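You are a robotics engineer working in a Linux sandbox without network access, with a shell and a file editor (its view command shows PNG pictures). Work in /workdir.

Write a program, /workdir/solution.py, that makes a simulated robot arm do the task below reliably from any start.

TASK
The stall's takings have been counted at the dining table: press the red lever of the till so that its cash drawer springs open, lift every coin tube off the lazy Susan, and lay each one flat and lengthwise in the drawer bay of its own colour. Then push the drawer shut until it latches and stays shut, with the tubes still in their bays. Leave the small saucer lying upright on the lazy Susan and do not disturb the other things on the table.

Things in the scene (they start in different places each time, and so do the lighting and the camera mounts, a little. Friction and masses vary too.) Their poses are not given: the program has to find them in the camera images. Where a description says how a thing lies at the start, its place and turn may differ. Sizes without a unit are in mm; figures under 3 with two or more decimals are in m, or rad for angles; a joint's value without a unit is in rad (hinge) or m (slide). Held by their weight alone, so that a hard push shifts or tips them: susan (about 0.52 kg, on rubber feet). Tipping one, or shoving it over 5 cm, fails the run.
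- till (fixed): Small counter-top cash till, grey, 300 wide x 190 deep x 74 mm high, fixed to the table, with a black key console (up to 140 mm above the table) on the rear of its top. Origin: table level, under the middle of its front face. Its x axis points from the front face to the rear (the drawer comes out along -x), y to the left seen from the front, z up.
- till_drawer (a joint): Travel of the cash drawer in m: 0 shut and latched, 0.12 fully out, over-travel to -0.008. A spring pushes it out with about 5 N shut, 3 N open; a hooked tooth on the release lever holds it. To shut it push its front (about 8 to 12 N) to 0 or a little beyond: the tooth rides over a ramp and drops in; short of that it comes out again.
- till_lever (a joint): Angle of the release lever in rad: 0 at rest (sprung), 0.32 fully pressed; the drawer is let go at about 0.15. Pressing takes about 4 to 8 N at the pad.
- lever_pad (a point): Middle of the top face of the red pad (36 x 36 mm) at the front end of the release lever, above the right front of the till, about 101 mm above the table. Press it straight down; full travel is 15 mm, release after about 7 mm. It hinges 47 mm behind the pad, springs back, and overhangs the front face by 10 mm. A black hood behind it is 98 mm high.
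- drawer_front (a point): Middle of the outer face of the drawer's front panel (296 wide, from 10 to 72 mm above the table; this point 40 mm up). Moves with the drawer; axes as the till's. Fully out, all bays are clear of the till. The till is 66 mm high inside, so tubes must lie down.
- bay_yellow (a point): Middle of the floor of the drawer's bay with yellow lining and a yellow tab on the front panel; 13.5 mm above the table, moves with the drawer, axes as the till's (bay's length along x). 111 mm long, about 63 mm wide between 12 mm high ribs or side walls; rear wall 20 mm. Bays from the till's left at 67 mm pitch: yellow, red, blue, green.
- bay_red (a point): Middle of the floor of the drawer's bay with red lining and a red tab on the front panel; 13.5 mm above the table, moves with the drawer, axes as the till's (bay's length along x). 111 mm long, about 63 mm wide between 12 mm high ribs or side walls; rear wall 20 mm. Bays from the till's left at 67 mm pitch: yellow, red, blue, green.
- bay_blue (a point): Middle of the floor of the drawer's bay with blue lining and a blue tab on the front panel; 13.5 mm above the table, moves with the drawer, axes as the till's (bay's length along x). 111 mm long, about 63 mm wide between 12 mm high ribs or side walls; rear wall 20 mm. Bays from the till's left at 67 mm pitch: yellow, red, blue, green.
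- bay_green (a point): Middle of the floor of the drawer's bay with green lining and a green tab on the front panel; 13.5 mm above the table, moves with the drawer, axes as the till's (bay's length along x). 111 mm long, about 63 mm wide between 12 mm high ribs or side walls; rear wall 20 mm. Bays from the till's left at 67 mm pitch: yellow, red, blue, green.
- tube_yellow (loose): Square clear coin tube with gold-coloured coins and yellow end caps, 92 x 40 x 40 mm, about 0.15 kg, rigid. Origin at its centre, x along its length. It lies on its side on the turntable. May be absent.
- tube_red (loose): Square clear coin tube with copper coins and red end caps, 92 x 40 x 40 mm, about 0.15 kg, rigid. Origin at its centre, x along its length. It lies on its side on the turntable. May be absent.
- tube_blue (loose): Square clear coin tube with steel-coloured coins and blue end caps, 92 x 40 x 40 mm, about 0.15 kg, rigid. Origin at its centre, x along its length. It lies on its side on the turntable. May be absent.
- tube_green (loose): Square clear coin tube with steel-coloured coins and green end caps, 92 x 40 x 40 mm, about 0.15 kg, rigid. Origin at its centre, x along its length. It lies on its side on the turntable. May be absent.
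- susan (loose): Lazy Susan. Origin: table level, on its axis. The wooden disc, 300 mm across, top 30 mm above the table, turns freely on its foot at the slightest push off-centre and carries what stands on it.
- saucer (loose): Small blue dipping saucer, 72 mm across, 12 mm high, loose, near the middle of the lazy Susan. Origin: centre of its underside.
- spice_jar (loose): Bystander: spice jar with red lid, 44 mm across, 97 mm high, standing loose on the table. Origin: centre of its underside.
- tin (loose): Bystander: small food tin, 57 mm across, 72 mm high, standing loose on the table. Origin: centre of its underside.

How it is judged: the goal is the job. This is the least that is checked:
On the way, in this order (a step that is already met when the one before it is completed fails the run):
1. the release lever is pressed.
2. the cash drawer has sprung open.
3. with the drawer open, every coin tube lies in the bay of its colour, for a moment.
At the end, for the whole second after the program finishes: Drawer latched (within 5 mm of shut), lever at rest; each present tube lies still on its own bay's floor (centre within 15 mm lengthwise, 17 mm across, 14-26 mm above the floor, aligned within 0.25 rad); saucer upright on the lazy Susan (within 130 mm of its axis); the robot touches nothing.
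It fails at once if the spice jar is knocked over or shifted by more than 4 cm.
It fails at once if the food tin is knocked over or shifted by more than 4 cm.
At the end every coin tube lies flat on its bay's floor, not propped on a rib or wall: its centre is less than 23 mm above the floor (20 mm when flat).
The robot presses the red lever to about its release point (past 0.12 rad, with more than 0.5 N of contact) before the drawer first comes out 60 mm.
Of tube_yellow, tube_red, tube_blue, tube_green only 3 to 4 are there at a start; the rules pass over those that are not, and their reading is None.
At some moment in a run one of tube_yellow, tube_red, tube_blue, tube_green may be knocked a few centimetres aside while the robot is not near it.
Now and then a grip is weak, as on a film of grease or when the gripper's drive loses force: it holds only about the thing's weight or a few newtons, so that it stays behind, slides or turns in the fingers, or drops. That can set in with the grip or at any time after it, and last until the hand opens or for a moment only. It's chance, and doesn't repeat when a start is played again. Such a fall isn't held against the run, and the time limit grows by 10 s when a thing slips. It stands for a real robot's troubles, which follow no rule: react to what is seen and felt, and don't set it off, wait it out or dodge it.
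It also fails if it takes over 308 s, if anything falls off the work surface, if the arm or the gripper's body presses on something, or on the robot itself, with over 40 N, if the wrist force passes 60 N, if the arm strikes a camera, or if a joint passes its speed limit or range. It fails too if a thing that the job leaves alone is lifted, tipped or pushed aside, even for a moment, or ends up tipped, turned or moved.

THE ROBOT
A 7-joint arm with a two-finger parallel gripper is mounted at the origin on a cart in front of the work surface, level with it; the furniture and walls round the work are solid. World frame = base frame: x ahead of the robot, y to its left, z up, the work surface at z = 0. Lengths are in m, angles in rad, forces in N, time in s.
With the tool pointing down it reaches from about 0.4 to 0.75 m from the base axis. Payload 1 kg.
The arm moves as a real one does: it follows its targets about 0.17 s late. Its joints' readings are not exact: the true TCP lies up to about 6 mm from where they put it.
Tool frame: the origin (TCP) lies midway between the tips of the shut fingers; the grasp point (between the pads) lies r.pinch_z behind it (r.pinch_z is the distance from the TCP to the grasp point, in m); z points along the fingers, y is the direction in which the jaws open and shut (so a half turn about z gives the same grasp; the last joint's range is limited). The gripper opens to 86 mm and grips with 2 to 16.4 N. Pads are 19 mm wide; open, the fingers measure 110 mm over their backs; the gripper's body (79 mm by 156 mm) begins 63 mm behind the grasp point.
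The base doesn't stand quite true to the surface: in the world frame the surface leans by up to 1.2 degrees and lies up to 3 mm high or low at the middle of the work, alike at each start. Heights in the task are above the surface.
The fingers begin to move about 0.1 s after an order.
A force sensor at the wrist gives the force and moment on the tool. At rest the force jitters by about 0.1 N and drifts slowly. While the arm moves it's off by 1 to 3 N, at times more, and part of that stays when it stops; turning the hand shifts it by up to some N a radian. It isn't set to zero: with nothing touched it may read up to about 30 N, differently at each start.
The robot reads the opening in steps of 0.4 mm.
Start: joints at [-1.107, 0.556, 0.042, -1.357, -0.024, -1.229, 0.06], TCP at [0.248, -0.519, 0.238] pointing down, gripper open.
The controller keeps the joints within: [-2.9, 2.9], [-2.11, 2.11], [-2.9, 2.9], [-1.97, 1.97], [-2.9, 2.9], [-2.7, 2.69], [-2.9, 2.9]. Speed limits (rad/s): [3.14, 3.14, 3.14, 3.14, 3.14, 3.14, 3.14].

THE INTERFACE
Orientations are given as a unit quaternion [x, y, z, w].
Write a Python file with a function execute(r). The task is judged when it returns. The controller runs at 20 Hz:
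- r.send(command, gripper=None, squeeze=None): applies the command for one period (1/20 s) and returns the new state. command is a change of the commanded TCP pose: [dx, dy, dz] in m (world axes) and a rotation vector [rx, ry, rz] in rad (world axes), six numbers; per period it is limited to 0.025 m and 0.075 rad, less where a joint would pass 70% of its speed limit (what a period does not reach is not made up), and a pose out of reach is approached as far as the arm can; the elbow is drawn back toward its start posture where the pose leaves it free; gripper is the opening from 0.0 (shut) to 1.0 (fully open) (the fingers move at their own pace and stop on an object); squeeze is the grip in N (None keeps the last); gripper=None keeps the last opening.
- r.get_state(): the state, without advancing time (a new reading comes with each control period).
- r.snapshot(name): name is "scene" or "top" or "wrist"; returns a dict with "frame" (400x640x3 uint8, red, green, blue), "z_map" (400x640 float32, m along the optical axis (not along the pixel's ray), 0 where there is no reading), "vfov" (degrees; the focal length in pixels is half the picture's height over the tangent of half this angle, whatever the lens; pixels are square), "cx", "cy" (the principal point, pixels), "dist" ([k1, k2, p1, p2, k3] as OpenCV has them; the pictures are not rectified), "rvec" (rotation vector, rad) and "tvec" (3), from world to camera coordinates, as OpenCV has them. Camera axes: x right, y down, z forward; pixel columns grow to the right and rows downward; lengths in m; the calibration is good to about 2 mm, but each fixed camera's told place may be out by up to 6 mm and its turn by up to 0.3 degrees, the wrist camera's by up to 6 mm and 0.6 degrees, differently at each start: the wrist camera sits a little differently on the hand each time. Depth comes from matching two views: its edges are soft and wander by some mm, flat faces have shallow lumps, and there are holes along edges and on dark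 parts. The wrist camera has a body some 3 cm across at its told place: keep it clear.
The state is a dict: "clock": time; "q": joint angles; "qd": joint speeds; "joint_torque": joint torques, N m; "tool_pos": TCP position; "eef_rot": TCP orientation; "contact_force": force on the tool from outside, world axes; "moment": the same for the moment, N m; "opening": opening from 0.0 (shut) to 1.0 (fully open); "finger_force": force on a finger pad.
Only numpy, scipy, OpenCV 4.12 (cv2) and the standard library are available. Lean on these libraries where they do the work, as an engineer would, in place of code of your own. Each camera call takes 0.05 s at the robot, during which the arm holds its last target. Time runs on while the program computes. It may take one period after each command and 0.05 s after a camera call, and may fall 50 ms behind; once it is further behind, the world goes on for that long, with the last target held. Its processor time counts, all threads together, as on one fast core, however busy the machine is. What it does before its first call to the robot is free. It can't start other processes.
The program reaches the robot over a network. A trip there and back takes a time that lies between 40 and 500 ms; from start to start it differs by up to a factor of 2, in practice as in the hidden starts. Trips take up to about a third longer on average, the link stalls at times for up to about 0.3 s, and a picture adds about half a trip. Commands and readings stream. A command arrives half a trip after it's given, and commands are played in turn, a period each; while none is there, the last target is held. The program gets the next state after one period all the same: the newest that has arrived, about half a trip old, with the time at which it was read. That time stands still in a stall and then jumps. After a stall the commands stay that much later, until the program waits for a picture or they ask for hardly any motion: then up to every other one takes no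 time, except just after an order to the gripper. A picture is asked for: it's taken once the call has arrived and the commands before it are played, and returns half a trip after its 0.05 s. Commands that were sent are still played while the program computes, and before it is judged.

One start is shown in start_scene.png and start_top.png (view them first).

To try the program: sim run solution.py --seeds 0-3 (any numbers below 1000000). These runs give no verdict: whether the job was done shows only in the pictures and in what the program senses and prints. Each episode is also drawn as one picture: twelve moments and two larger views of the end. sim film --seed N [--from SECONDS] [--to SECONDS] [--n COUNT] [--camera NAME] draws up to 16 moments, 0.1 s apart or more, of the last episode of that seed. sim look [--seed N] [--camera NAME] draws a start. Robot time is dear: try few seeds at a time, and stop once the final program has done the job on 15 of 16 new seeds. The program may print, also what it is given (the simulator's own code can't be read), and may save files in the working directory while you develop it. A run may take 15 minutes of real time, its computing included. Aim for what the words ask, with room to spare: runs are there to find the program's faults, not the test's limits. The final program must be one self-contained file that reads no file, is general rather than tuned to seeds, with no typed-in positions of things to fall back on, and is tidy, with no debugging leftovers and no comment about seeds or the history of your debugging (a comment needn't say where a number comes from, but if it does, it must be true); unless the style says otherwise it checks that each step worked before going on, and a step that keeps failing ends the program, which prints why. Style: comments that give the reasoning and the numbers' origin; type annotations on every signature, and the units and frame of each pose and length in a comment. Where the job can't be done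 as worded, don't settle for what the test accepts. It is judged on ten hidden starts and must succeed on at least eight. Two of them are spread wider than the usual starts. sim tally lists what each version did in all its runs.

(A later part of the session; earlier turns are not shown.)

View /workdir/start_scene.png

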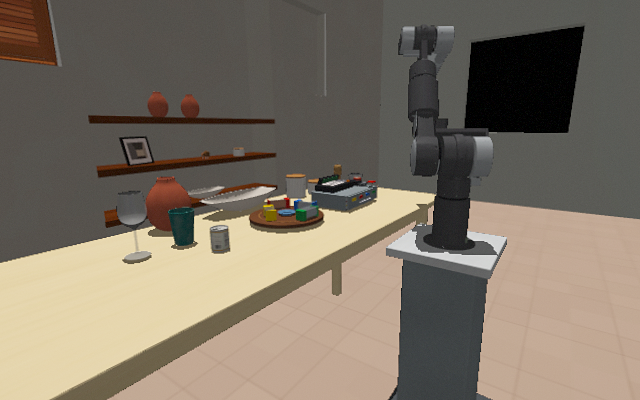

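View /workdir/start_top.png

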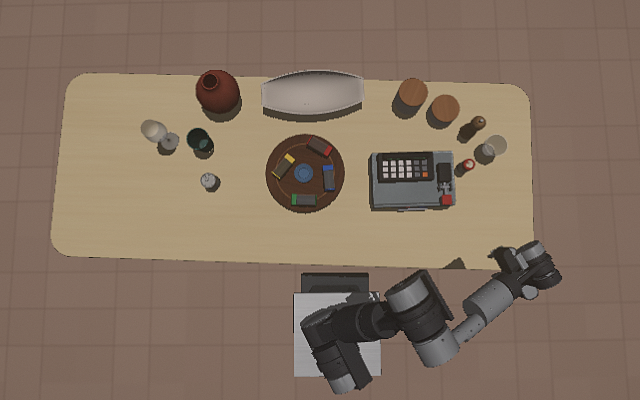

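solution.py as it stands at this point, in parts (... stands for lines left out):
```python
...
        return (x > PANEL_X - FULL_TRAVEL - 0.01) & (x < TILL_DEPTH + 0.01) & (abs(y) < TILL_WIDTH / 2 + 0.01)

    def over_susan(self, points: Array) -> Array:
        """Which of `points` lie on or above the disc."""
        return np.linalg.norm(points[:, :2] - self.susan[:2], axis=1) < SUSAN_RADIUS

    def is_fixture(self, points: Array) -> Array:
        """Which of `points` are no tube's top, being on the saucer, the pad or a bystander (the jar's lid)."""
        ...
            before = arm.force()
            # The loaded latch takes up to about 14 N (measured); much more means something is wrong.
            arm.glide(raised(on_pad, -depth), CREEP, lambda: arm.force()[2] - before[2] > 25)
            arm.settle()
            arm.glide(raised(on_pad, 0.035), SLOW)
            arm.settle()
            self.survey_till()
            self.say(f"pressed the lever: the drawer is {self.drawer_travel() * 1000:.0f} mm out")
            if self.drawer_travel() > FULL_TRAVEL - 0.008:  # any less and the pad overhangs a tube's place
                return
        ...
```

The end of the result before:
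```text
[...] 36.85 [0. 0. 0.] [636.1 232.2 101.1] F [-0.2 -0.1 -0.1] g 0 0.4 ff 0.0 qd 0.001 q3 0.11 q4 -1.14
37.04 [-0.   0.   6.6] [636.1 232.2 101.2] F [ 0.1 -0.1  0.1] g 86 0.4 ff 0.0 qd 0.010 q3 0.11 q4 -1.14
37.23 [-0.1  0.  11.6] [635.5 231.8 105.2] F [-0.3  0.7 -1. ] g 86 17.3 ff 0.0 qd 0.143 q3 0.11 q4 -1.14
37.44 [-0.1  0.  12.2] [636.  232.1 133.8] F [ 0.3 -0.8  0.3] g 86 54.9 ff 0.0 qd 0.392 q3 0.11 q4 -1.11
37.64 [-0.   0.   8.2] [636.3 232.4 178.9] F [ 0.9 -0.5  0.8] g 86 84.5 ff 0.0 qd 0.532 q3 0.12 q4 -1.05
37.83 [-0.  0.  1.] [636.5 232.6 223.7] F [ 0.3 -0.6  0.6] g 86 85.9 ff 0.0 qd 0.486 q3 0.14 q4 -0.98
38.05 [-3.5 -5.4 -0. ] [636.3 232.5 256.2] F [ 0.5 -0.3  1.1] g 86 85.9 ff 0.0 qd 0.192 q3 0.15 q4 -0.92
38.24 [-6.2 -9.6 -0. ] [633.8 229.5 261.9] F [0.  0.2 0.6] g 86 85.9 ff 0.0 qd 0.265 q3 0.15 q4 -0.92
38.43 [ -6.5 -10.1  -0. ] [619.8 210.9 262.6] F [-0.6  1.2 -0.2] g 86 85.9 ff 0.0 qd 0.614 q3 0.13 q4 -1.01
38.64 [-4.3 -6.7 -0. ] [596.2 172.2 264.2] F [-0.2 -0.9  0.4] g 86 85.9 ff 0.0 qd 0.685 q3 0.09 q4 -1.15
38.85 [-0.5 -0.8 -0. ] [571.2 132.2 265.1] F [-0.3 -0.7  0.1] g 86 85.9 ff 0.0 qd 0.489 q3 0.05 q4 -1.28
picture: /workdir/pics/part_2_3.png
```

View /workdir/pics/part_2_3.png

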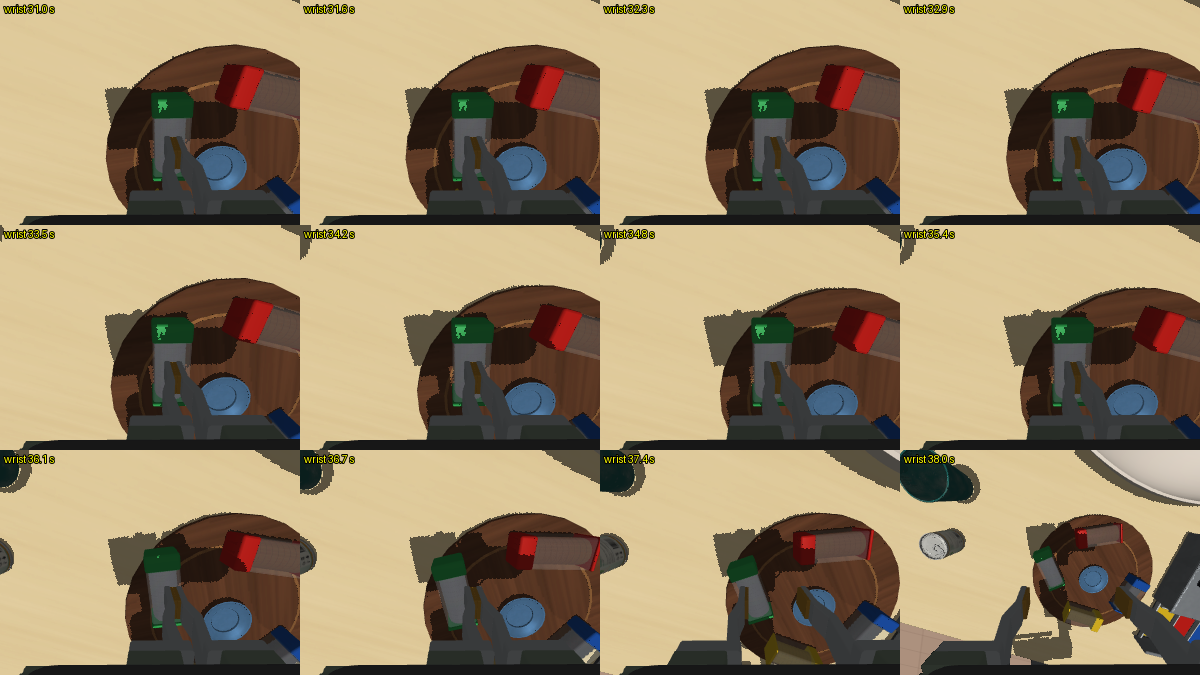

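```bash
cd /workdir; sim film --seed 3 --from 37.6 --to 39.8 --n 12 --camera wrist; cp pics/part_3_3.png m.png; sim film --seed 9 --from 33.5 --to 41 --n 16 --camera wrist
```

```text
picture: /workdir/pics/part_3_3.png
picture: /workdir/pics/part_4_9.png
```

View /workdir/pics/part_3_3.png

View /workdir/pics/part_4_9.png

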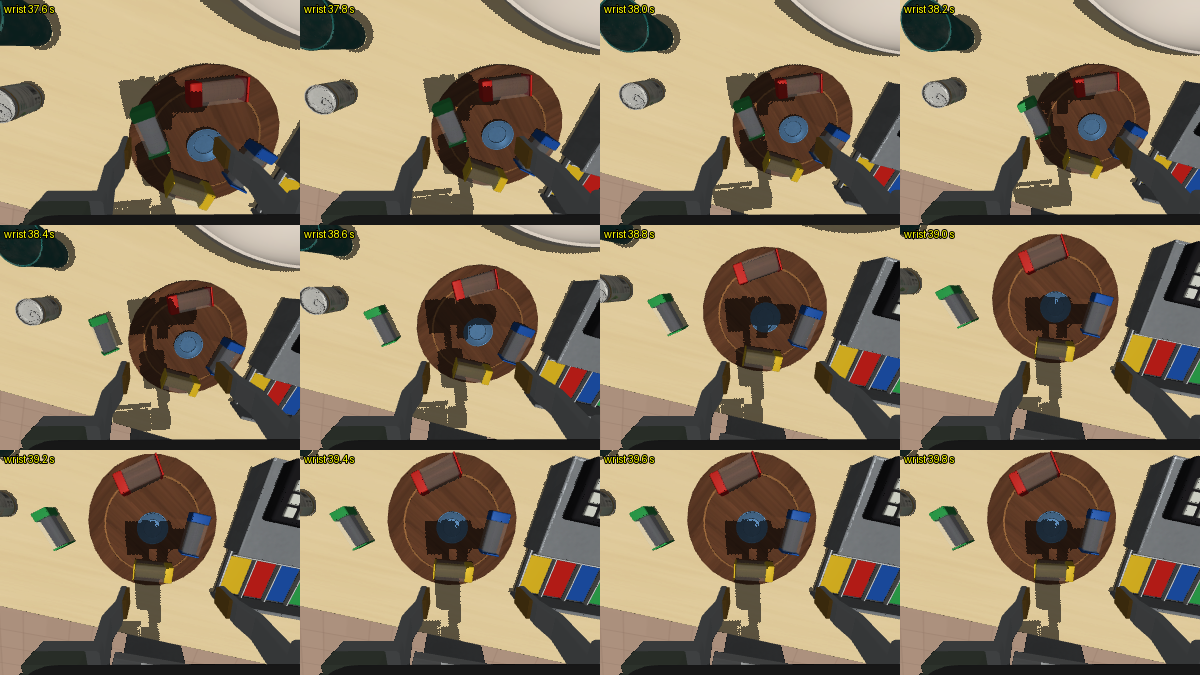

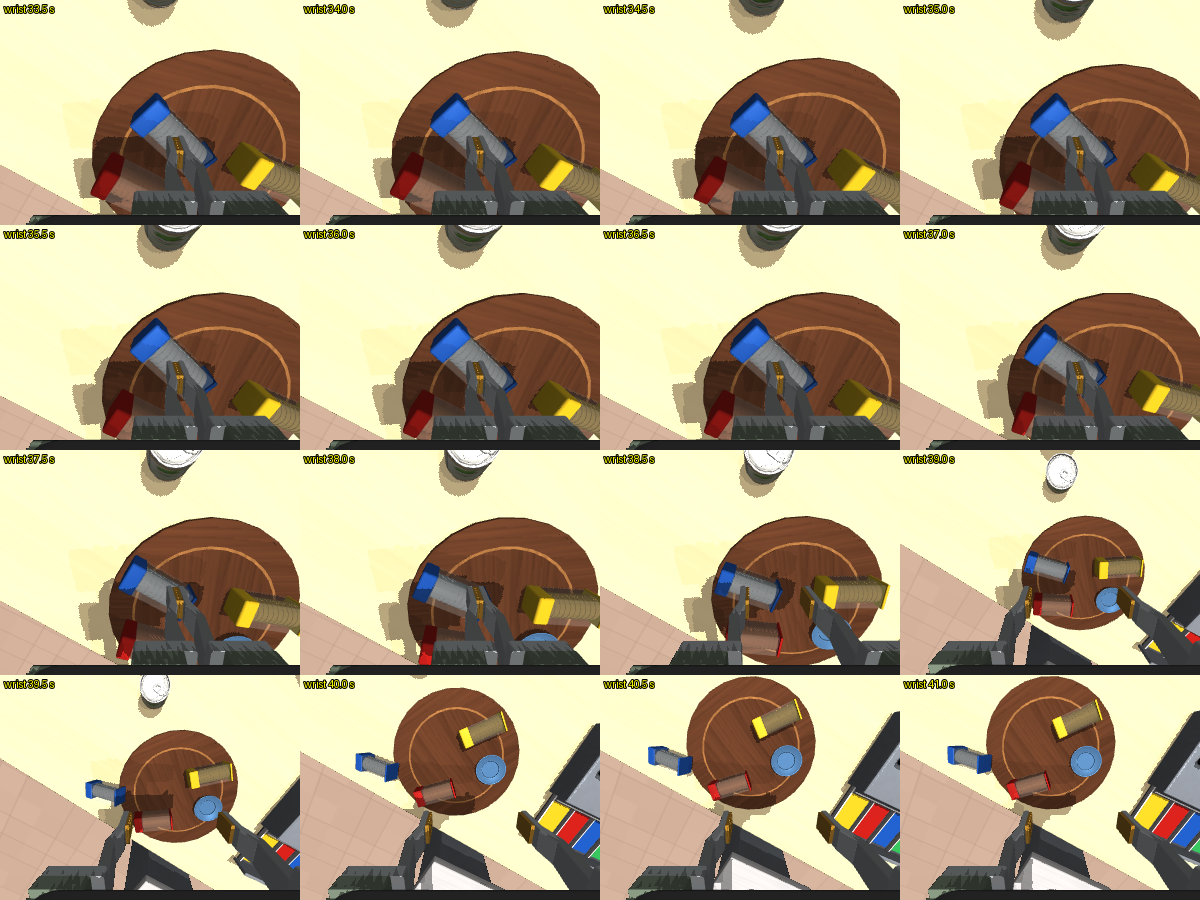

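```bash
cd /workdir; python3 - <<'E'
exec(open('ed.py').read())
rep('''        arm.settle()
        arm.glide(raised(arm.hand(), 0.03), SLOW / 2)
        arm.settle()
''','''        pressing = arm.table.inv() * arm.aim
        arm.glide(raised(pressing, 0.004), CREEP / 4)  # a quick release would spin the disc
        arm.glide(raised(pressing, 0.030), SLOW)
        arm.settle()
''')
rep('''        """Which of `points` lie on or above the disc."""
        return np.linalg.norm(points[:, :2] - self.susan[:2], axis=1) < SUSAN_RADIUS
''','''        """Which of `points` lie on or above the disc, allowing 1 cm for the error in its place."""
        return np.linalg.norm(points[:, :2] - self.susan[:2], axis=1) < SUSAN_RADIUS - 0.01
''')
save()
E
wc solution.py; awk 'length>120{print FILENAME": "FNR" "length}' solution.py; sed -n 1,330p solution.py
```

```bash
cd /workdir; sed -n '/^class Job/,$p' solution.py
```

```text
 1264  8793 68575 solution.py
"""Open the till, lay each coin tube in the bay of its colour, and shut the drawer.

The top camera finds the till, the lazy Susan and the bystanders once. Everything that is touched
is then measured from close by with the wrist camera, which is first calibrated on the fingers, so
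that the errors of the joints and of the camera mounts drop out. The arm is stiff (about 5.5 N/mm,
measured) and its readings come late, so it cannot stop on contact from speed: it relies on what it
sees, and halts to feel the force a few mm past each level at which it could meet something.

Units are m, rad, N and s throughout. A Pose maps its own frame into its parent frame.
  base    the robot's world frame.
  table   z = 0 on the table top, z up, x and y nearly those of the base. The default parent.
  hand    origin at the TCP, z up along the fingers, y along the jaws, camera on the +x side.
  till    as in the task: table level under the middle of the front face, x to the rear.
  drawer  axes as the till's, origin at table level under the middle of the panel's outer face.
  tube    origin at its centre, x along its length, z out of the side that faces most upward.
"""
from __future__ import annotations

import itertools
from dataclasses import dataclass
from functools import lru_cache
from typing import Any, Callable, Iterator

import cv2
import numpy as np
from scipy import ndimage, optimize, stats
from scipy.spatial import KDTree
from scipy.spatial.transform import RigidTransform as Pose
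from scipy.spatial.transform import Rotation

Array = np.ndarray
UP = np.array([0.0, 0.0, 1.0])

# ---- The things. Sizes in m, from the task unless marked as measured (with the wrist camera). ----
TUBE_HALF = np.array([0.046, 0.020, 0.020])           # tube frame
TUBE_CORNERS = np.array(list(itertools.product((-1, 1), repeat=3))) * TUBE_HALF
CAP_MIDDLE = 0.037                                    # tube x of the thick cap's middle, measured
FEWEST_TUBES = 3
SUSAN_RADIUS, SAUCER_TOP = 0.150, 0.042                # the saucer's rim above the table
TILL_DEPTH, TILL_WIDTH = 0.190, 0.300
PAD = np.array([0.008, -0.108, 0.101])                # till frame; y measured
PANEL_X = -0.010                                      # till x of the shut panel's face, measured
PANEL_TOP, RIB_TOP, BAY_FLOOR = 0.072, 0.0255, 0.0135  # heights above the table
PANEL_THICKNESS = 0.0095                              # measured
FULL_TRAVEL = 0.120
BAY_X = 0.065                                         # drawer x of the bays' middles, measured
BAY_Y = {"yellow": 0.1005, "red": 0.0335, "blue": -0.0335, "green": -0.1005}  # drawer frame
LINING_HALF_WIDTH = 0.029                             # measured
# Upper faces of the till as (x0, x1, y0, y1, z), till frame; the outlines are measured, and
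# rounded outward.
TILL_TOPS = [(0.0, 0.190, -0.150, 0.150, 0.074),      # housing
             (0.078, 0.190, -0.085, 0.145, 0.112),    # keys
             (0.135, 0.190, -0.085, 0.145, 0.140),    # display
             (-0.010, 0.150, -0.134, -0.082, 0.101)]  # pad, lever and hood
# Caps, linings and pad: (middle hue, hue tolerance, least saturation) in OpenCV's HSV. Hues are
# measured. Glare takes up to a third off the saturation, so those limits are low, and it is left to
# the shape to tell a tube from the saucer or the disc.
PAINT = {"yellow": (27, 10, 95), "red": (178, 8, 100), "blue": (112, 14, 65), "green": (66, 20, 55)}

# ---- The robot. ----
PERIOD = 0.05
JAW_SPAN = 0.086
SQUEEZE = 16.4                                        # the most it has: the tubes are rigid
FINGER_HALF_WIDTH = 0.0095                            # along hand x
PAD_LENGTH = 0.0283                                   # hand z of the pads' upper ends, measured
PINCH = 0.0115                                        # hand z of the grasp point (r.pinch_z)
TOOL_FROM_HAND = Pose.from_rotation(Rotation.from_euler("x", np.pi))
# Fitted to logged joint angles: the shoulder's place (base frame) and the hand z of the wrist's
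# centre. The arm is straight with the two 0.805 apart; short of MAX_STRETCH it moves freely.
SHOULDER, WRIST_Z, MAX_STRETCH = np.array([0.0, 0.0, 0.282]), 0.309, 0.770
MIN_STRETCH = 0.345  # nearer than 0.45 the controller swings the elbow aside; tested down to here
MAX_TWIST = 1.9     # hand yaw less its bearing; leaves the last joint 1 rad for the elbow's swing
FAST, CARRY, SLOW, CREEP = 0.30, 0.20, 0.08, 0.02     # peak speeds, m/s
TURN_RATE = 1.1                                       # peak, rad/s; the limit is 1.5
BUMP = 7.0          # N; above the sensor's error in motion (3 N) plus a tube's weight (1.5 N)
GRIP_RISE = 0.0095  # grasp point above a tube's axis: the tips then pass 6 mm over ribs and saucer
CARRY_HEIGHT = 0.088  # of a carried tube's underside: 14 mm over the housing, so a fall is short
CELL = 0.005                                          # of the top camera's height map
MAP_ORIGIN, MAP_SHAPE = np.array([0.10, -0.95]), (210, 380)  # table x, y of cell 0; covers the reach
TRIES = 3           # for the lever and the drawer
TUBE_TRIES = 7      # for each tube: one slip can take several to put right


class Failure(Exception):
    """A step keeps failing; the message says why."""


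# ================================================ Geometry ======================================

def pose(position: Any, yaw: float = 0.0, pitch: float = 0.0, roll: float = 0.0) -> Pose:
    """Pose from a position (m) and z-y-x angles (rad) in its parent frame."""
    return Pose.from_components(position, Rotation.from_euler("ZYX", [yaw, pitch, roll]))


def pose_from_axes(position: Array, x_axis: Array, z_axis: Array) -> Pose:
    """Pose at `position` (m) with the given perpendicular unit axes, all in its parent frame."""
    axes = np.column_stack([x_axis, np.cross(z_axis, x_axis), z_axis])
    return Pose.from_components(position, Rotation.from_matrix(axes))


def angles(p: Pose) -> Array:
    """Yaw, pitch and roll (rad) of a pose."""
    return p.rotation.as_euler("ZYX")


def at_height(p: Pose, z: float) -> Pose:
    """The same pose with its origin at height `z` (m, table frame)."""
    return Pose.from_components([*p.translation[:2], z], p.rotation)


def raised(p: Pose, rise: float) -> Pose:
    """The same pose `rise` m higher (table frame)."""
    return at_height(p, p.translation[2] + rise)


def blend(start: Pose, goal: Pose, shares: Array) -> Pose:
    """Poses on the straight way between two. Yaw never wraps, as the last joint cannot."""
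    u = shares[:, None]
    return Pose.from_components((1 - u) * start.translation + u * goal.translation,
                                Rotation.from_euler("ZYX", (1 - u) * angles(start) + u * angles(goal)))


def separation(a: Pose, b: Pose) -> float:
    """How far apart two poses are (m); a turn counts by what it does at the end of a tube."""
    error = a.inv() * b
    return max(float(np.linalg.norm(error.translation)), error.rotation.magnitude() * TUBE_HALF[0])


def unit(v: Array) -> Array:
    return v / np.linalg.norm(v)


def bearing(point: Array) -> float:
    """Direction (rad) from the base to a point in the table frame."""
    return float(np.arctan2(point[1], point[0]))


def stretch(hand: Pose) -> float:
    """Distance (m) from shoulder to wrist for a hand pose in the table frame."""
    return float(np.linalg.norm(hand.apply(WRIST_Z * UP) - SHOULDER))


def reachable(hand: Pose) -> bool:
    """Whether the arm can take this hand pose (table frame), and rise a little from it."""
    twist = angles(hand)[0] - bearing(hand.translation)
    return abs(twist) < MAX_TWIST and MIN_STRETCH < stretch(hand) < MAX_STRETCH


def within_reach(hand: Pose) -> Pose:
    """The hand pose (table frame), moved toward or away from the base as far as the arm needs."""
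    outward = Pose.from_translation(0.005 * unit(hand.apply(WRIST_Z * UP) * [1, 1, 0]))
    while stretch(hand) > MAX_STRETCH + 0.012:
        hand = outward.inv() * hand
    while stretch(hand) < MIN_STRETCH + 0.012:
        hand = outward * hand
    return hand


def fit_plane(points: Array) -> tuple[Array, Array]:
    """A point on the best plane through `points` (m), and its unit normal, in the same frame."""
    centre = points.mean(axis=0)
    return centre, np.linalg.eigh(np.cov((points - centre).T))[1][:, 0]


def fit_table(points: Array) -> tuple[Array, Array] | None:
    """The table top as (point, upward normal) among `points` (m, in a frame whose z = 0 is close to it)."""
    points = points[(abs(points[:, 2]) < 0.025) & (points[:, 0] > 0.2)]  # x > 0.2: not the cart
    if len(points) < 300:
        return None
    inliers = abs(points[:, 2] - np.median(points[:, 2])) < 0.010
    for tolerance in (0.008, 0.005, 0.003, 0.003):
        centre = points[inliers].mean(axis=0)
        moments = np.cov((points[inliers] - centre).T)
        # A strip less than some 3 cm wide says little about its slope: the ridge keeps that level.
        slope = np.linalg.solve(moments[:2, :2] + 0.01 ** 2 * np.eye(2), moments[:2, 2])
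        normal = unit(np.append(-slope, 1.0))
        inliers = abs((points - centre) @ normal) < tolerance
    return centre, normal


def thinned(points: Array, size: float) -> Array:
    """One of `points` (m) for each occupied cube of side `size` (m)."""
    keys = np.floor(points / size).astype(np.int64) @ [1 << 40, 1 << 20, 1]
    return points[np.unique(keys, return_index=True)[1]]


def grid(x0: float, x1: float, y0: float, y1: float, step: float) -> Array:
    """Points (x, y) about `step` apart that fill a rectangle, edges included (m)."""
    xs = np.linspace(x0, x1, round((x1 - x0) / step) + 1)
    ys = np.linspace(y0, y1, round((y1 - y0) / step) + 1)
    return np.stack(np.meshgrid(xs, ys, indexing="ij"), axis=-1).reshape(-1, 2)


def hand_columns(opening: float) -> Array:
    """The hand as columns (x0, x1, y0, y1, lowest z) in the hand frame, jaws `opening` m apart.

    Fingers (8 mm thick at the pads, 13 mm above them) and camera are measured; the body is the task's.
    """
    w, x = opening / 2, FINGER_HALF_WIDTH
    return np.array([(-x, x, w, w + 0.008, 0.0), (-x, x, -w - 0.008, -w, 0.0),
                     (-x, x, w, w + 0.013, 0.033), (-x, x, -w - 0.013, -w, 0.033),
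                     (-0.0395, 0.0395, -0.078, 0.078, PINCH + 0.063),
                     (0.0395, 0.100, 0.0, 0.045, 0.125)])


def column_round(corners: Array) -> Array:
    """The one column (x0, x1, y0, y1, lowest z) that holds `corners` (m), in their frame."""
    low, high = corners.min(axis=0), corners.max(axis=0)
    return np.array([(low[0], high[0], low[1], high[1], low[2])])


def clearance(obstacles: Array, frame: Pose, columns: Array) -> float:
    """Gap (m, negative if they overlap) between points (table frame) and columns given in `frame`.

    A column has no top, so it also stands for the way down to its place.
    """
    x, y, z = frame.inv().apply(obstacles).T[:, :, None]
    x0, x1, y0, y1, z0 = columns.T
    gaps = np.maximum.reduce([x0 - x, x - x1, y0 - y, y - y1, z0 - z]).min(axis=1)
    return float(np.partition(gaps, 2)[2])  # the third nearest: two may be stray readings


def outside_tube(points: Array, tube: Pose) -> Array:
    """Those `points` that do not belong to the tube (both in the table frame), allowing 3.5 mm."""
    return points[(abs(tube.inv().apply(points)) > TUBE_HALF + 0.0035).any(axis=1)]


def underside(tube: Pose) -> float:
    """Height (m) of the lowest corner of a tube, in the parent frame of its pose."""
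    return float(tube.apply(TUBE_CORNERS)[:, 2].min())


# ================================================ Pictures ======================================

@lru_cache
def pixel_rays(focal: float, cx: float, cy: float, dist: tuple, shape: tuple) -> Array:
    """Each pixel's ray in the camera frame, scaled to z = 1, with the lens distortion undone."""
    pixels = np.indices(shape)[::-1].reshape(2, -1).T.astype(np.float32)
    matrix = np.array([[focal, 0, cx], [0, focal, cy], [0, 0, 1]])
    flat = cv2.undistortPoints(pixels[:, None].copy(), matrix, np.array(dist)).reshape(*shape, 2)
    return np.dstack([flat, np.ones(shape)])


class View:
    """One picture as a cloud of points (m), in the frame that is the parent of `camera`."""

    def __init__(self, shot: dict[str, Any]) -> None:
        depth = cv2.medianBlur(shot["z_map"], 3)  # fills the single-pixel holes
        self.focal = depth.shape[0] / 2 / np.tan(np.radians(shot["vfov"]) / 2)
        self.centre, self.dist = (float(shot["cx"]), float(shot["cy"])), tuple(shot["dist"])
        self.depth = depth
        self.points = pixel_rays(self.focal, *self.centre, self.dist, depth.shape) * depth[..., None]
        # Along an outline the depth blends near and far into points in mid air. They show as a
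        # step of more than 2.5 % of the range (3.5 pixel widths for each pixel) across 3 pixels.
        step = cv2.morphologyEx(depth, cv2.MORPH_GRADIENT, np.ones((3, 3)))
        self.solid = (depth > 0) & (step < 0.025 * depth)
        hue, saturation, value = cv2.split(cv2.cvtColor(cv2.blur(shot["frame"], (3, 3)), cv2.COLOR_RGB2HSV))
        self.paint = {name: (abs((hue.astype(int) - middle + 90) % 180 - 90) <= tolerance)
                      & (saturation >= least) & (value > 18)  # darker than this, hue is noise
                      for name, (middle, tolerance, least) in PAINT.items()}
        self.camera = Pose.identity()
        self.transform(Pose.from_components(np.ravel(shot["tvec"]),
                                            Rotation.from_rotvec(np.ravel(shot["rvec"]))).inv())

    def transform(self, change: Pose) -> None:
        """Express the view in the parent frame of `change`."""
        self.camera = change * self.camera
        self.points = cv2.transform(self.points, change.as_matrix()[:3])

    def cloud(self) -> Array:
        """All trustworthy points, N x 3."""
        return self.points[self.solid]

    def normals(self) -> Array:
        """Unit surface normal at each pixel, facing the camera."""
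        smooth = cv2.GaussianBlur(self.points.astype(np.float32), (0, 0), 1.3)
        cross = np.cross(cv2.Sobel(smooth, -1, 0, 1), cv2.Sobel(smooth, -1, 1, 0))
        return cross / (np.linalg.norm(cross, axis=2, keepdims=True) + 1e-12)

    def pixels_of(self, points: Array) -> tuple[Array, Array, Array]:
        """Row and column at which each of `points` appears, and whether there is a reading there."""
        matrix = np.array([[self.focal, 0, self.centre[0]], [0, self.focal, self.centre[1]], [0, 0, 1]])
        ahead = np.ascontiguousarray(self.camera.inv().apply(points))[:, None]
        pixels = cv2.projectPoints(ahead, np.zeros(3), np.zeros(3), matrix, np.array(self.dist))[0]
        pixels = pixels[:, 0, ::-1].round()
        inside = np.clip(pixels, 0, np.array(self.depth.shape) - 1).astype(int)
        rows, columns = inside.T
        return rows, columns, (pixels == inside).all(axis=1) & (self.depth[rows, columns] > 0)


def finger_error(points: Array) -> Array:
    """Where the wrist camera sees the TCP (m, hand frame), from a cloud of the open fingers (same frame)."""
    x, y, z = points[(abs(points - [0, 0, 0.03]) < [0.022, 0.066, 0.045]).all(axis=1)].T
    if len(z) < 500:
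        raise Failure("the wrist camera does not see the fingers")
    # The pads' inner faces lie either side of y = 0. The band stays on them whatever the error in z.
    band = (z > 0.010) & (z < 0.021)
    dy = (np.percentile(y[band & (y > 0)], 10) + np.percentile(y[band & (y < 0)], 90)) / 2
    # Only the pads stand inside the fingers' 45 mm, so their upper ends give z.
    dz = np.percentile(z[(abs(y - dy) < 0.0440) & (z < 0.045)], 98) - PAD_LENGTH
    # The fingers' narrow sides face the camera.
    side = x[(z - dz > 0.005) & (z - dz < 0.050)]
    dx = np.median(side[side > np.percentile(side, 95) - 0.0015]) - FINGER_HALF_WIDTH
    return np.array([dx, dy, dz])


# ---- Tubes: a cap's colour proposes a plane, and the tube's outline is fitted in that plane. ----

FACE_STEP, FACE_CELLS = 0.002, 111  # the plane is drawn in 2 mm cells, 110 mm either side of the cap


def cap_planes(points: Array, normals: Array, least: int) -> Iterator[tuple[Array, Array]]:
    """Middle (m) and normal of each flat patch of `least` points or more; a cap shows at most three."""
    for _ in range(3):
        if len(points) < least:
            return
        seeds = np.linspace(0, len(points) - 1, 40).astype(int)
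        offsets = points @ normals[seeds].T - (points[seeds] * normals[seeds]).sum(axis=1)
        agree = (abs(offsets) < 0.003) & (normals @ normals[seeds].T > 0.95)
        patch = agree[:, np.argmax(agree.sum(axis=0))]
        if patch.sum() < least:
            return
        yield points[patch].mean(axis=0), unit(normals[patch].mean(axis=0))
        points, normals = points[~patch], normals[~patch]


def grown_plane(points: Array, normals: Array, cap: Array, normal: Array) -> Pose:
    """Extend a cap's plane over the face it is part of: origin at `cap` (m), z along the normal."""
    centre, distance = cap, np.linalg.norm(points - cap, axis=1)
    for radius in (0.03, 0.05, 0.07, 0.085):
```

```text
class Job:
    """The steps of the task, and what is known so far. Poses in the table frame unless stated."""

    def __init__(self, r: Any) -> None:
        self.arm = Arm(r)
        top = View(r.snapshot("top"))
        self.arm.calibrate(top)
        self.site = find_site(self.arm.table.inv().apply(top.cloud()), self.arm.hand())
        self.drawer = self.site.till * pose([PANEL_X, 0, 0])
        self.tubes: dict[str, Pose] = {}  # where each tube was last seen, or lost
        self.lost: set[str] = set()       # tubes known not to be at that place any more
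        self.tries = dict.fromkeys(BAY_Y, 0)

    def say(self, message: str) -> None:
        print(f"{self.arm.state['clock']:6.1f} s  {message}")

    # ---- Getting about and looking. ----

    def obstacles(self, but: str = "") -> Array:
        """Points on all that is known to stand above the table, except the tube of colour `but`."""
        surface = np.array(list(itertools.product(np.linspace(-1, 1, 13), *[np.linspace(-1, 1, 5)] * 2))) * TUBE_HALF
        panel = np.pad(grid(0.0, 0.010, -0.148, 0.148, 0.005), ((0, 0), (0, 1)), constant_values=PANEL_TOP)
        return np.vstack([self.site.obstacles(), self.drawer.apply(panel),
                          *(tube.apply(surface) for colour, tube in self.tubes.items() if colour != but)])

    def travel(self, stops: list[Pose], colour: str = "", held: Pose | None = None) -> bool:
        """Go by way of `stops`, raised as needed to clear everything by 12 mm.

        `held` is the pose (hand frame) of the carried tube of `colour`. False if it falls on the way.
        """
        arm, columns, obstacles = self.arm, hand_columns(JAW_SPAN), thinned(self.obstacles(but=colour), 0.007)
        if held is not None:
            columns = np.vstack([columns, column_round(held.apply(TUBE_CORNERS))])
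        route = [arm.hand(), *stops]

        def at_least(z: float) -> list[Pose]:
            return [within_reach(at_height(stop, max(z, stop.translation[2]))) for stop in route]

        def is_clear(way: list[Pose]) -> bool:
            legs = (blend(a, b, np.linspace(0, 1, 20)) for a, b in itertools.pairwise(way))
            return all(clearance(obstacles, step, columns) > 0.012 for leg in legs for step in leg)

        lowest = min(stop.translation[2] for stop in stops)
        way = next((way for way in map(at_least, np.arange(lowest, 0.33, 0.015)) if is_clear(way)), None)
        if way is None:
            raise Failure(f"no clear way to {stops[-1].translation.round(3)}")
        goal = within_reach(stops[-1])
        speed, fallen = (FAST, None) if held is None else (CARRY, lambda: not arm.is_holding())
        if not all(arm.glide(stop, speed, fallen) for stop in way):
            return False
        if clearance(obstacles, goal, columns) < 0.004:
            goal = way[-1]  # something tall stands by the last stop: stay above it
        elif way[-1].translation[2] > goal.translation[2] + 0.001:
            arm.arrive(way[-1], 0.003)
            arm.glide(goal, speed)
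        arm.arrive(goal, 0.004)
        return held is None or arm.is_holding()

    def look_for(self, colours: list[str]) -> View:
        """Take a picture and note the tubes of these colours in it."""
        view = self.arm.look(self.site)
        seen = find_tubes(view, colours, self.site)
        self.tubes.update(seen)
        self.lost -= set(seen)
        return view

    def look_from(self, hand: Pose) -> View:
        """Take the open hand to this pose, and note the tubes seen from there."""
        self.arm.opening = JAW_SPAN
        self.travel([hand])
        return self.look_for(self.unstowed())

    def survey(self, point: Array) -> View:
        """Look at some 30 x 60 cm round a point (m). The camera sits ahead of the TCP and looks back."""
        return self.look_from(pose([*point[:2], 0.26], bearing(point)) * pose([-0.048, -0.02, 0]))

    def survey_till(self) -> View:
        """Look at the pad and at the whole of the drawer, open or shut, and measure the drawer."""
        view = self.look_from(self.site.till * pose([-0.090, -0.02, 0.20]))
        drawer = find_drawer(view, self.site.till)
        if drawer is None:
            raise Failure("the drawer's front panel is not to be seen")
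        self.drawer = drawer
        return view

    def drawer_travel(self) -> float:
        """How far (m) the drawer was out when last seen."""
        return float(PANEL_X - (self.site.till.inv() * self.drawer).translation[0])

    def search(self, colour: str) -> None:
        """Find a lost tube: where it was lost, then along the way it was carried, then round about."""
        last, susan, bays = self.tubes[colour].translation, self.site.susan, self.drawer.apply([BAY_X, 0, 0])
        first = susan if self.site.over_susan(last[None])[0] else last  # the disc may have taken it round
        around = [last + offset for offset in ([0, 0.2, 0], [0, -0.2, 0], [0.18, 0, 0], [-0.12, 0, 0])]
        for point in (first, bays, (bays + susan) / 2, susan, *around):
            self.survey(point)
            if colour not in self.lost:
                return
        raise Failure(f"the {colour} tube is nowhere to be seen")

    # ---- The lever. ----

    def measure_till(self) -> Pose:
        """Refine the till's pose from close by. Returns the hand pose with the tips on the pad."""
        site, middle = self.site, [TILL_DEPTH / 2, 0, 0]
        for _ in range(TRIES):
            rough = site.till
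            pad = find_pad(self.survey_till(), rough)
            if pad is None:
                raise Failure("the lever's red pad is not to be seen")
            site.till = pose(pad * [1, 1, 0], angles(self.drawer)[0]) * pose(-PAD * [1, 1, 0])
            # The top camera is about as far out for everything else.
            shift = site.till.apply(middle) - rough.apply(middle)
            site.bystanders, site.susan = site.bystanders + shift, site.susan + shift
            if separation(site.till, rough) < 0.015:  # farther off, the picture may have cut the pad
                return pose(pad, angles(site.till)[0])
        raise Failure("the looks at the till do not agree")

    def open_drawer(self) -> None:
        """Press the pad with the shut fingers until the drawer is seen to be out."""
        arm, on_pad = self.arm, self.measure_till()
        for depth in np.linspace(0.011, 0.015, TRIES):  # it lets go at 7 mm and bottoms at 15 mm
            arm.opening = 0.0
            self.travel([raised(on_pad, 0.025)])
            arm.glide(raised(on_pad, 0.004), SLOW)
            arm.arrive(raised(on_pad, 0.004))
            before = arm.force()
            # The loaded latch takes up to about 14 N (measured); much more means something is wrong.
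            arm.glide(raised(on_pad, -depth), CREEP, lambda: arm.force()[2] - before[2] > 25)
            arm.settle()
            arm.glide(raised(on_pad, 0.035), SLOW)
            arm.settle()
            self.survey_till()
            self.say(f"pressed the lever: the drawer is {self.drawer_travel() * 1000:.0f} mm out")
            if self.drawer_travel() > FULL_TRAVEL - 0.008:  # any less and the pad overhangs a tube's place
                return
        raise Failure("the drawer does not come out when the lever is pressed")

    # ---- The tubes. ----

    def bay(self, colour: str) -> Pose:
        """Pose of a tube lying in the middle of its bay."""
        return self.drawer * pose([BAY_X, BAY_Y[colour], BAY_FLOOR + TUBE_HALF[2]])

    def is_stowed(self, colour: str) -> bool:
        """Whether the tube was seen flat in its bay, by limits a little tighter than the task's."""
        in_bay = self.bay(colour).inv() * self.tubes[colour]
        along, _, top = abs(in_bay.rotation.as_matrix().T)
        # On a rib it would be 6 mm high and tipped by 0.13 rad or more.
        return bool(colour not in self.lost and (abs(in_bay.translation) < [0.013, 0.014, 0.004]).all()
                    and along[1] < 0.2 and top[2] > np.cos(0.08))

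    def unstowed(self) -> list[str]:
        """The colours worth looking for. A stowed tube is not: a glimpse from afar could only mislead."""
        return [colour for colour in BAY_Y if colour not in self.tubes or not self.is_stowed(colour)]

    def surroundings(self, view: View) -> Array:
        """The points of a view that are not on the hand, with those of the till and the bystanders."""
        points = view.points[::2, ::2][view.solid[::2, ::2]]
        x, y, z = self.arm.hand().inv().apply(points).T
        on_hand = (abs(y) < 0.09) & (((abs(x) < 0.02) & (z > -0.006)) | ((abs(x) < 0.07) & (z > 0.06)))
        return np.vstack([points[~on_hand], self.site.obstacles()])

    def look_at_held(self, colour: str) -> tuple[View, Pose | None]:
        """A picture, and the tube's pose in the hand frame; None unless it is seen between the pads."""
        view = self.arm.look(self.site)
        tube = find_tubes(view, [colour], self.site).get(colour)
        if tube is None:
            return view, None
        self.tubes[colour] = tube
        seen = self.arm.hand().inv() * tube
        if not self.arm.is_holding() or abs(seen.translation[1]) > 0.01:
            return view, None
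        # The pads keep it square to the jaws, so it can only have slid or pitched.
        along = seen.rotation.as_matrix()[:, 0]
        return view, pose(seen.translation, pitch=-np.arctan(along[2] / along[0]))

    def close_look(self, colour: str) -> View | None:
        """Measure a tube from just above, once it lies still. None if it is not there."""
        for _ in range(8):
            before = self.tubes[colour]
            yaw = angles(min(grasp_options(before, 0.0), key=lambda option: option[0])[1])[0]
            top = before.apply(TUBE_CORNERS)[:, 2].max()
            hover = within_reach(pose([*before.translation[:2], top + 0.065], yaw))
            self.arm.opening = JAW_SPAN
            if separation(hover, self.arm.hand()) > 0.015:
                self.travel([hover])
            else:
                self.arm.wait(0.8)  # long enough for a slow turn of the disc to show
            self.lost.add(colour)
            view = self.look_for(self.unstowed())
            if colour in self.lost:
                return None
            # It may have been knocked, or the disc may be turning: two looks have to agree.
            if np.linalg.norm(self.tubes[colour].translation - before.translation) < 0.003:
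                return view
        self.say(f"the {colour} tube does not lie still")
        return None

    def let_go(self) -> None:
        """Open just enough to miss a neighbouring tube, draw the fingers back along themselves, and open."""
        arm = self.arm
        arm.grip(max(arm.jaws(), 2 * TUBE_HALF[1]) + 0.009)
        arm.glide(within_reach(arm.hand() * pose(0.07 * UP)), CARRY)
        arm.grip(JAW_SPAN)

    def reach_for(self, colour: str, grasp: Grasp) -> bool:
        """Bring the open fingers down either side of a tube. False if that had to be broken off."""
        arm, tube = self.arm, self.tubes[colour]
        # Hand z of the tube's top: the first thing that a badly placed finger would land on.
        top = (grasp.hand.inv() * tube).apply(TUBE_CORNERS)[:, 2].max()
        arm.opening = grasp.opening
        high, above = (grasp.hand * pose((top + height) * UP) for height in (0.055, 0.012))
        if (arm.hand().inv() * high).rotation.magnitude() > 0.06:
            self.travel([high])
        arm.glide(above, CARRY)
        arm.arrive(above)
        # A last look: it cancels what error is left, and shows if the disc has crept on meanwhile.
        self.look_for([colour])
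        drift = Pose.from_translation(self.tubes[colour].translation - tube.translation)
        size = np.linalg.norm(drift.translation)
        if size < 0.005:
            hand = drift * grasp.hand
            if size > grasp.gap / 3:
                arm.glide(drift * above, SLOW)
                arm.arrive(drift * above, 0.001)
            if arm.feel_to(hand * pose((top - 0.004) * UP), SLOW / 2) and arm.feel_to(hand, SLOW / 2):
                return True
        self.say(f"the {colour} tube has moved, or something is in the fingers' way")
        arm.glide(within_reach(high), SLOW)
        arm.settle()
        return False

    def make_room(self, colour: str) -> None:
        """Slide a tube off the neighbour it lies against, with the shut fingertips on its top."""
        arm, tube = self.arm, self.tubes[colour]
        others = [other.translation - tube.translation for name, other in self.tubes.items() if name != colour]
        away = -unit(min(others, key=np.linalg.norm, default=self.site.susan - tube.translation) * [1, 1, 0])
        slide = 0.015 * away  # room for a finger, and little enough to stay on a tube that will not move
        if self.site.over_susan(tube.translation[None])[0]:
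            # Only a pull along the radius leaves the disc still. It may merely stagger the two,
            # which takes 30 mm to free an end. The inner tube of a pair waits for the outer.
            slide = 0.030 * unit((tube.translation - self.site.susan) * [1, 1, 0])
        hand = pose(tube.apply(TUBE_HALF[2] * UP), bearing(tube.translation))
        end = Pose.from_translation(slide) * hand
        obstacles = self.obstacles(but=colour)
        if (slide @ away < 0 or tube.rotation.apply(UP)[2] < np.cos(0.1) or not (reachable(hand) and reachable(end))
                or min(clearance(obstacles, at, hand_columns(0.0)) for at in (hand, end)) < 0.004):
            return
        self.say(f"sliding the {colour} tube clear")
        arm.opening = 0.0
        self.travel([raised(hand, 0.02)])
        arm.glide(raised(hand, 0.003), SLOW)
        arm.arrive(raised(hand, 0.003), 0.001)
        before = arm.force()
        for depth in np.arange(-0.002, 0.0051, 0.0007):  # each step adds at most 4 N
            arm.glide(raised(hand, -depth), CREEP)
            arm.settle()
            if arm.force()[2] - before[2] > 3:
                arm.glide(raised(end, -depth), CREEP, lambda: np.linalg.norm(arm.force() - before) > 18)
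                break
        pressing = arm.table.inv() * arm.aim
        arm.glide(raised(pressing, 0.004), CREEP / 4)  # a quick release would spin the disc
        arm.glide(raised(pressing, 0.030), SLOW)
        arm.settle()

    def pick(self, colour: str, view: View) -> Pose | None:
        """Grip a tube seen in `view` and lift it a little. Returns its pose in the hand frame, or None."""
        arm = self.arm
        # A bay very close to the base is reached with the hand leaning back, which needs the same
        # lean in the grip. More than 0.12 rad would bring the gripper's body on to the lever's pad.
        lean = float(np.clip((MIN_STRETCH + 0.035 - stretch(self.bay(colour))) / WRIST_Z, 0.0, 0.12))
        grasp = choose_grasp(self.tubes[colour], lean, self.surroundings(view))
        if grasp is None:
            self.say(f"no room for the fingers round the {colour} tube")
            if self.tries[colour] > 1:  # the other tubes have had their turn, and it is still hemmed in
                self.make_room(colour)
            return None
        if not self.reach_for(colour, grasp):
            return None
        # Any sideways nudge sets the disc turning, so the jaws close and the tube leaves it gently.
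        hand, tube, lift = arm.hand(), self.tubes[colour], 0.025
        for opening in np.arange(grasp.opening, 2 * TUBE_HALF[1] - 0.004, -0.0015):
            arm.opening = opening
            arm.step()
        arm.grip(0.0)
        arm.glide(raised(hand, 0.004), CREEP / 2)
        # Only a short lift at first, so that a tube the grip cannot hold has not far to fall.
        arm.glide(raised(hand, lift), SLOW)
        arm.settle()
        held = self.look_at_held(colour)[1]
        risen = self.tubes[colour].translation[2] - tube.translation[2]
        if held is not None and risen > lift - 0.006 and arm.state["finger_force"] > SQUEEZE / 2:
            return held
        self.say(f"the grip on the {colour} tube is weak: taking it afresh")
        if held is not None:
            room = np.clip(underside(self.tubes[colour]) - underside(tube) - 0.001, 0.0, lift)
            arm.feel_to(raised(hand, lift - room), CREEP)
        self.let_go()
        return None

    def carry(self, colour: str, held: Pose, stops: list[Pose]) -> bool:
        """Carry a tube (`held`, hand frame) over `stops`, whatever their heights. False if it fell."""
        stops = [raised(stop, CARRY_HEIGHT - underside(stop * held)) for stop in stops]
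        if self.travel(stops, colour, held):
            return True
        self.say(f"dropped the {colour} tube")
        self.tubes[colour] = self.arm.hand() * held
        self.lost.add(colour)
        self.arm.grip(JAW_SPAN)
        return False

    def set_down(self, colour: str, held: Pose, hand: Pose) -> None:
        """Lower a tube (`held`, hand frame) from carrying height to its place, where the hand is at `hand`."""
        arm, floor = self.arm, underside(hand * held)
        start = raised(hand, PANEL_TOP + 0.010 - floor)
        arm.glide(start, SLOW)
        arm.arrive(start)
        # It halts with the tube 4 mm below the panel's top, and again with the fingertips 3 mm below
        # where the tube's top would be if it had fallen out meanwhile. From there it creeps.
        overlap = (hand * held).apply(TUBE_CORNERS)[:, 2].max() - hand.translation[2]
        rises = [PANEL_TOP - 0.004 - floor, float(np.clip(overlap - 0.003, 0.010, 0.045))]
        if arm.is_holding() and all(arm.feel_to(raised(hand, rise), SLOW) for rise in rises):
            arm.feel_to(raised(hand, 0.001), CREEP)  # a bump here is the floor, or a rib: seen below
        elif arm.is_holding():
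            self.say(f"the {colour} tube met something on the way down")
            arm.glide(raised(hand, CARRY_HEIGHT - floor), SLOW)
            arm.settle()
            return
        else:
            self.say(f"dropped the {colour} tube over its place")
        self.let_go()
        self.tubes[colour] = hand * held
        self.lost.add(colour)
        self.look_for([colour])

    def fits_bay(self, colour: str, held: Pose, obstacles: Array) -> bool:
        """Whether hand and tube (`held`, hand frame) can go down into the bay among `obstacles`."""
        bay = self.bay(colour)
        hand = bay * held.inv()
        obstacles = obstacles[obstacles[:, 2] > BAY_FLOOR + 0.006]
        return (reachable(hand) and abs(angles(hand)[1]) < 0.45 and hand.translation[2] > BAY_FLOOR + 0.006
                and clearance(obstacles, bay, column_round(TUBE_CORNERS)) > 0.002
                and clearance(obstacles, hand, hand_columns(0.049)) > 0.001)  # as open as let_go has it

    def stow(self, colour: str, held: Pose) -> None:
        """Take a tube (`held`, hand frame) to its bay and lay it in. If it cannot go in, it stays in hand."""
        if not self.fits_bay(colour, held, self.obstacles(but=colour)):
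            return
        # Come in from the side, already lengthwise: a tube that falls then lands on the table or
        # along the bays, and not across the panel or on the till. Keeping 5 mm to the front of the
        # bays' middles lets it pass the lever's pad low down.
        side = self.drawer.inv().apply(self.arm.hand().translation)[1]
        ys = [np.sign(side) * 0.21, BAY_Y[colour]] if abs(side) > 0.20 else [BAY_Y[colour]]
        if not self.carry(colour, held, [self.drawer * pose([BAY_X - 0.005, y, 0]) * held.inv() for y in ys]):
            return
        view, now = self.look_at_held(colour)
        drawer = find_drawer(view, self.site.till)
        if drawer is not None and separation(drawer, self.drawer) < 0.02:
            self.drawer = drawer
        if now is not None and self.fits_bay(colour, now, outside_tube(self.surroundings(view), self.tubes[colour])):
            self.set_down(colour, now, self.bay(colour) * now.inv())

    def parking_place(self, colour: str, held: Pose) -> Pose:
        """The nearest hand pose that lays a tube (`held`, hand frame) on bare table, as flat as it can."""
        obstacles, spots = self.obstacles(but=colour), self.site.free_spots
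        # With 0.6 rad at the grip and 0.6 here, even a tube that stood on end topples on to its side.
        pitch = float(np.clip(-angles(held)[1], -0.6, 0.6))
        columns = np.vstack([hand_columns(JAW_SPAN), column_round(held.apply(TUBE_CORNERS))])
        spots = spots[abs(np.linalg.norm(spots, axis=1) - 0.55) < 0.13]  # where it is easy to take again
        for spot in spots[np.argsort(np.linalg.norm(spots - self.arm.hand().translation, axis=1))]:
            for twist in (0.0, 1.0, -1.0):
                hand = pose(spot, bearing(spot) + twist, pitch)
                hand = raised(hand, max(-underside(hand * held), 0.010))
                if (stretch(hand) > 0.42 and reachable(raised(hand, CARRY_HEIGHT))
                        and clearance(obstacles, hand, columns) > 0.02):
                    return hand
        raise Failure(f"there is no room on the table to lay the {colour} tube down")

    def park(self, colour: str, held: Pose) -> None:
        """Lay a tube (`held`, hand frame, when last seen) on the table, to take it afresh."""
        self.say(f"the {colour} tube cannot go into its bay as it is held: laying it on the table")
        for _ in range(TRIES):
            now = self.look_at_held(colour)[1]
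            held = held if now is None else now
            if not self.carry(colour, held, [hand := self.parking_place(colour, held)]):
                return
            now = self.look_at_held(colour)[1]
            if now is None or separation(now, held) < 0.003:  # else it has slipped further: plan again
                self.set_down(colour, held, hand)
            if not self.arm.is_holding():
                return
        raise Failure(f"the {colour} tube cannot be laid down")

    def attempt(self, colour: str) -> None:
        """One try at getting a tube into its bay; it ends with the hand empty."""
        if colour in self.lost:
            self.search(colour)
        view = None if self.is_stowed(colour) else self.close_look(colour)
        if view is None or self.is_stowed(colour):  # a dropped tube may have landed well
            return
        held = self.pick(colour, view)
        if held is not None:
            self.stow(colour, held)
            if self.arm.is_holding():
                self.park(colour, held)

    def next_tube(self) -> str | None:
        """The colour to deal with next, or None if every known tube is stowed."""
        susan_y = self.drawer.inv().apply(self.site.susan)[1]

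        def rank(colour: str) -> tuple[bool, bool, int, float]:
            # A lost tube first, then any stray in the drawer, as either may block a bay. Then the
            # farthest bay first, so that no tube is carried over another.
            is_stray = self.site.over_till(self.tubes[colour].translation[None])[0]
            return colour not in self.lost, not is_stray, self.tries[colour], -abs(BAY_Y[colour] - susan_y)

        return min((colour for colour in self.unstowed() if colour in self.tubes), key=rank, default=None)

    def check_susan(self) -> None:
        """Note the tubes on the lazy Susan. By height too, in case glare hides a cap's colour."""
        points = self.survey(self.site.susan).cloud()
        points = points[self.site.over_susan(points) & (points[:, 2] > 0.060) & (points[:, 2] < 0.13)]
        if len(points) < 300 or self.next_tube() is not None:  # a tube's top is some 2000 points
            return
        middle = np.median(points, axis=0)
        for twist in (0.0, 1.2, -1.2):
            self.look_from(pose([*middle[:2], 0.17], bearing(middle) + twist))
            if self.next_tube() is not None:
                return
        raise Failure("something lies on the lazy Susan that is not recognised as a tube")

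    def fill_drawer(self) -> None:
        """Stow tubes until a last look shows none on the lazy Susan and all in their bays."""
        while True:
            colour = self.next_tube()
            if colour is None:
                self.check_susan()
                colour = self.next_tube()
            if colour is None:
                self.lost = set(self.tubes)  # any of them may have been knocked since it was stowed
                self.survey_till()
                colour = self.next_tube()
            if colour is None:
                break
            self.tries[colour] += 1
            if self.tries[colour] > TUBE_TRIES:
                raise Failure(f"the {colour} tube is not in its bay after {TUBE_TRIES} tries")
            self.attempt(colour)
            self.say(f"the {colour} tube is {'in' if self.is_stowed(colour) else 'not yet in'} its bay")
        if len(self.tubes) < FEWEST_TUBES:
            raise Failure(f"only {len(self.tubes)} tubes were found")

    # ---- The drawer. ----

    def push_drawer(self) -> None:
        """Push the panel home with the side of the shut fingers, and draw back."""
        arm = self.arm
        # Between two tabs and beside the handle and the pad, on the side farther from the base.
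        y = max((0.067, -0.067), key=lambda side: np.linalg.norm(self.drawer.apply([0, side, 0])))

        def pushing(travel: float, pitch: float = 0.0) -> Pose:
            """Hand pose at which the fingers hold the drawer `travel` m out, tips 45 mm up."""
            return self.site.till * pose([PANEL_X - travel - FINGER_HALF_WIDTH, y, 0.045], pitch=pitch)

        # The open panel is close to the base, so the hand starts leaning over it.
        start = pushing(self.drawer_travel() + 0.022, pitch=0.25)
        arm.opening = 0.0
        self.travel([raised(start, 0.06)])
        if arm.feel_to(start, SLOW):
            before = arm.force()

            def blocked() -> bool:
                return bool(np.linalg.norm(arm.force() - before) > 22)  # shutting takes up to 12 N

            if arm.glide(pushing(0.012), SLOW * 0.75, blocked):
                # Aim for the middle of the over-travel. The arm gives a little under the load, so
                # add what is still missing by the readings.
                home, extra = -0.004, 0.0
                for _ in range(4):
                    arm.glide(pushing(home - extra), CREEP * 0.6, blocked)
                    arm.settle()
                    short = -(pushing(home).inv() * arm.hand()).translation[0]
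                    if short < 0.001 or blocked():
                        break
                    extra += min(short, 0.003)
        back = arm.hand() * pose([-0.02, 0, 0])
        arm.glide(back, SLOW / 2)
        arm.glide(at_height(back, 0.125), CARRY)
        arm.settle()

    def run(self) -> None:
        self.survey(self.site.susan)
        self.say(f"tubes on the lazy Susan: {', '.join(self.tubes)}")
        self.open_drawer()
        for _ in range(TRIES):
            self.fill_drawer()
            self.push_drawer()
            self.survey_till()
            self.say(f"pushed the drawer: it is {self.drawer_travel() * 1000:.0f} mm out")
            if self.drawer_travel() < 0.007:  # a shut one reads up to 3 mm; unlatched, it runs right out
                return
        raise Failure("the drawer does not stay shut")


def execute(r: Any) -> None:
    """Do the job with the robot `r`, or print why it had to be given up."""
    try:
        Job(r).run()
        print("Done: the tubes are in their bays and the drawer is latched.")
    except Failure as failure:
        print(f"Gave up: {failure}.")
```

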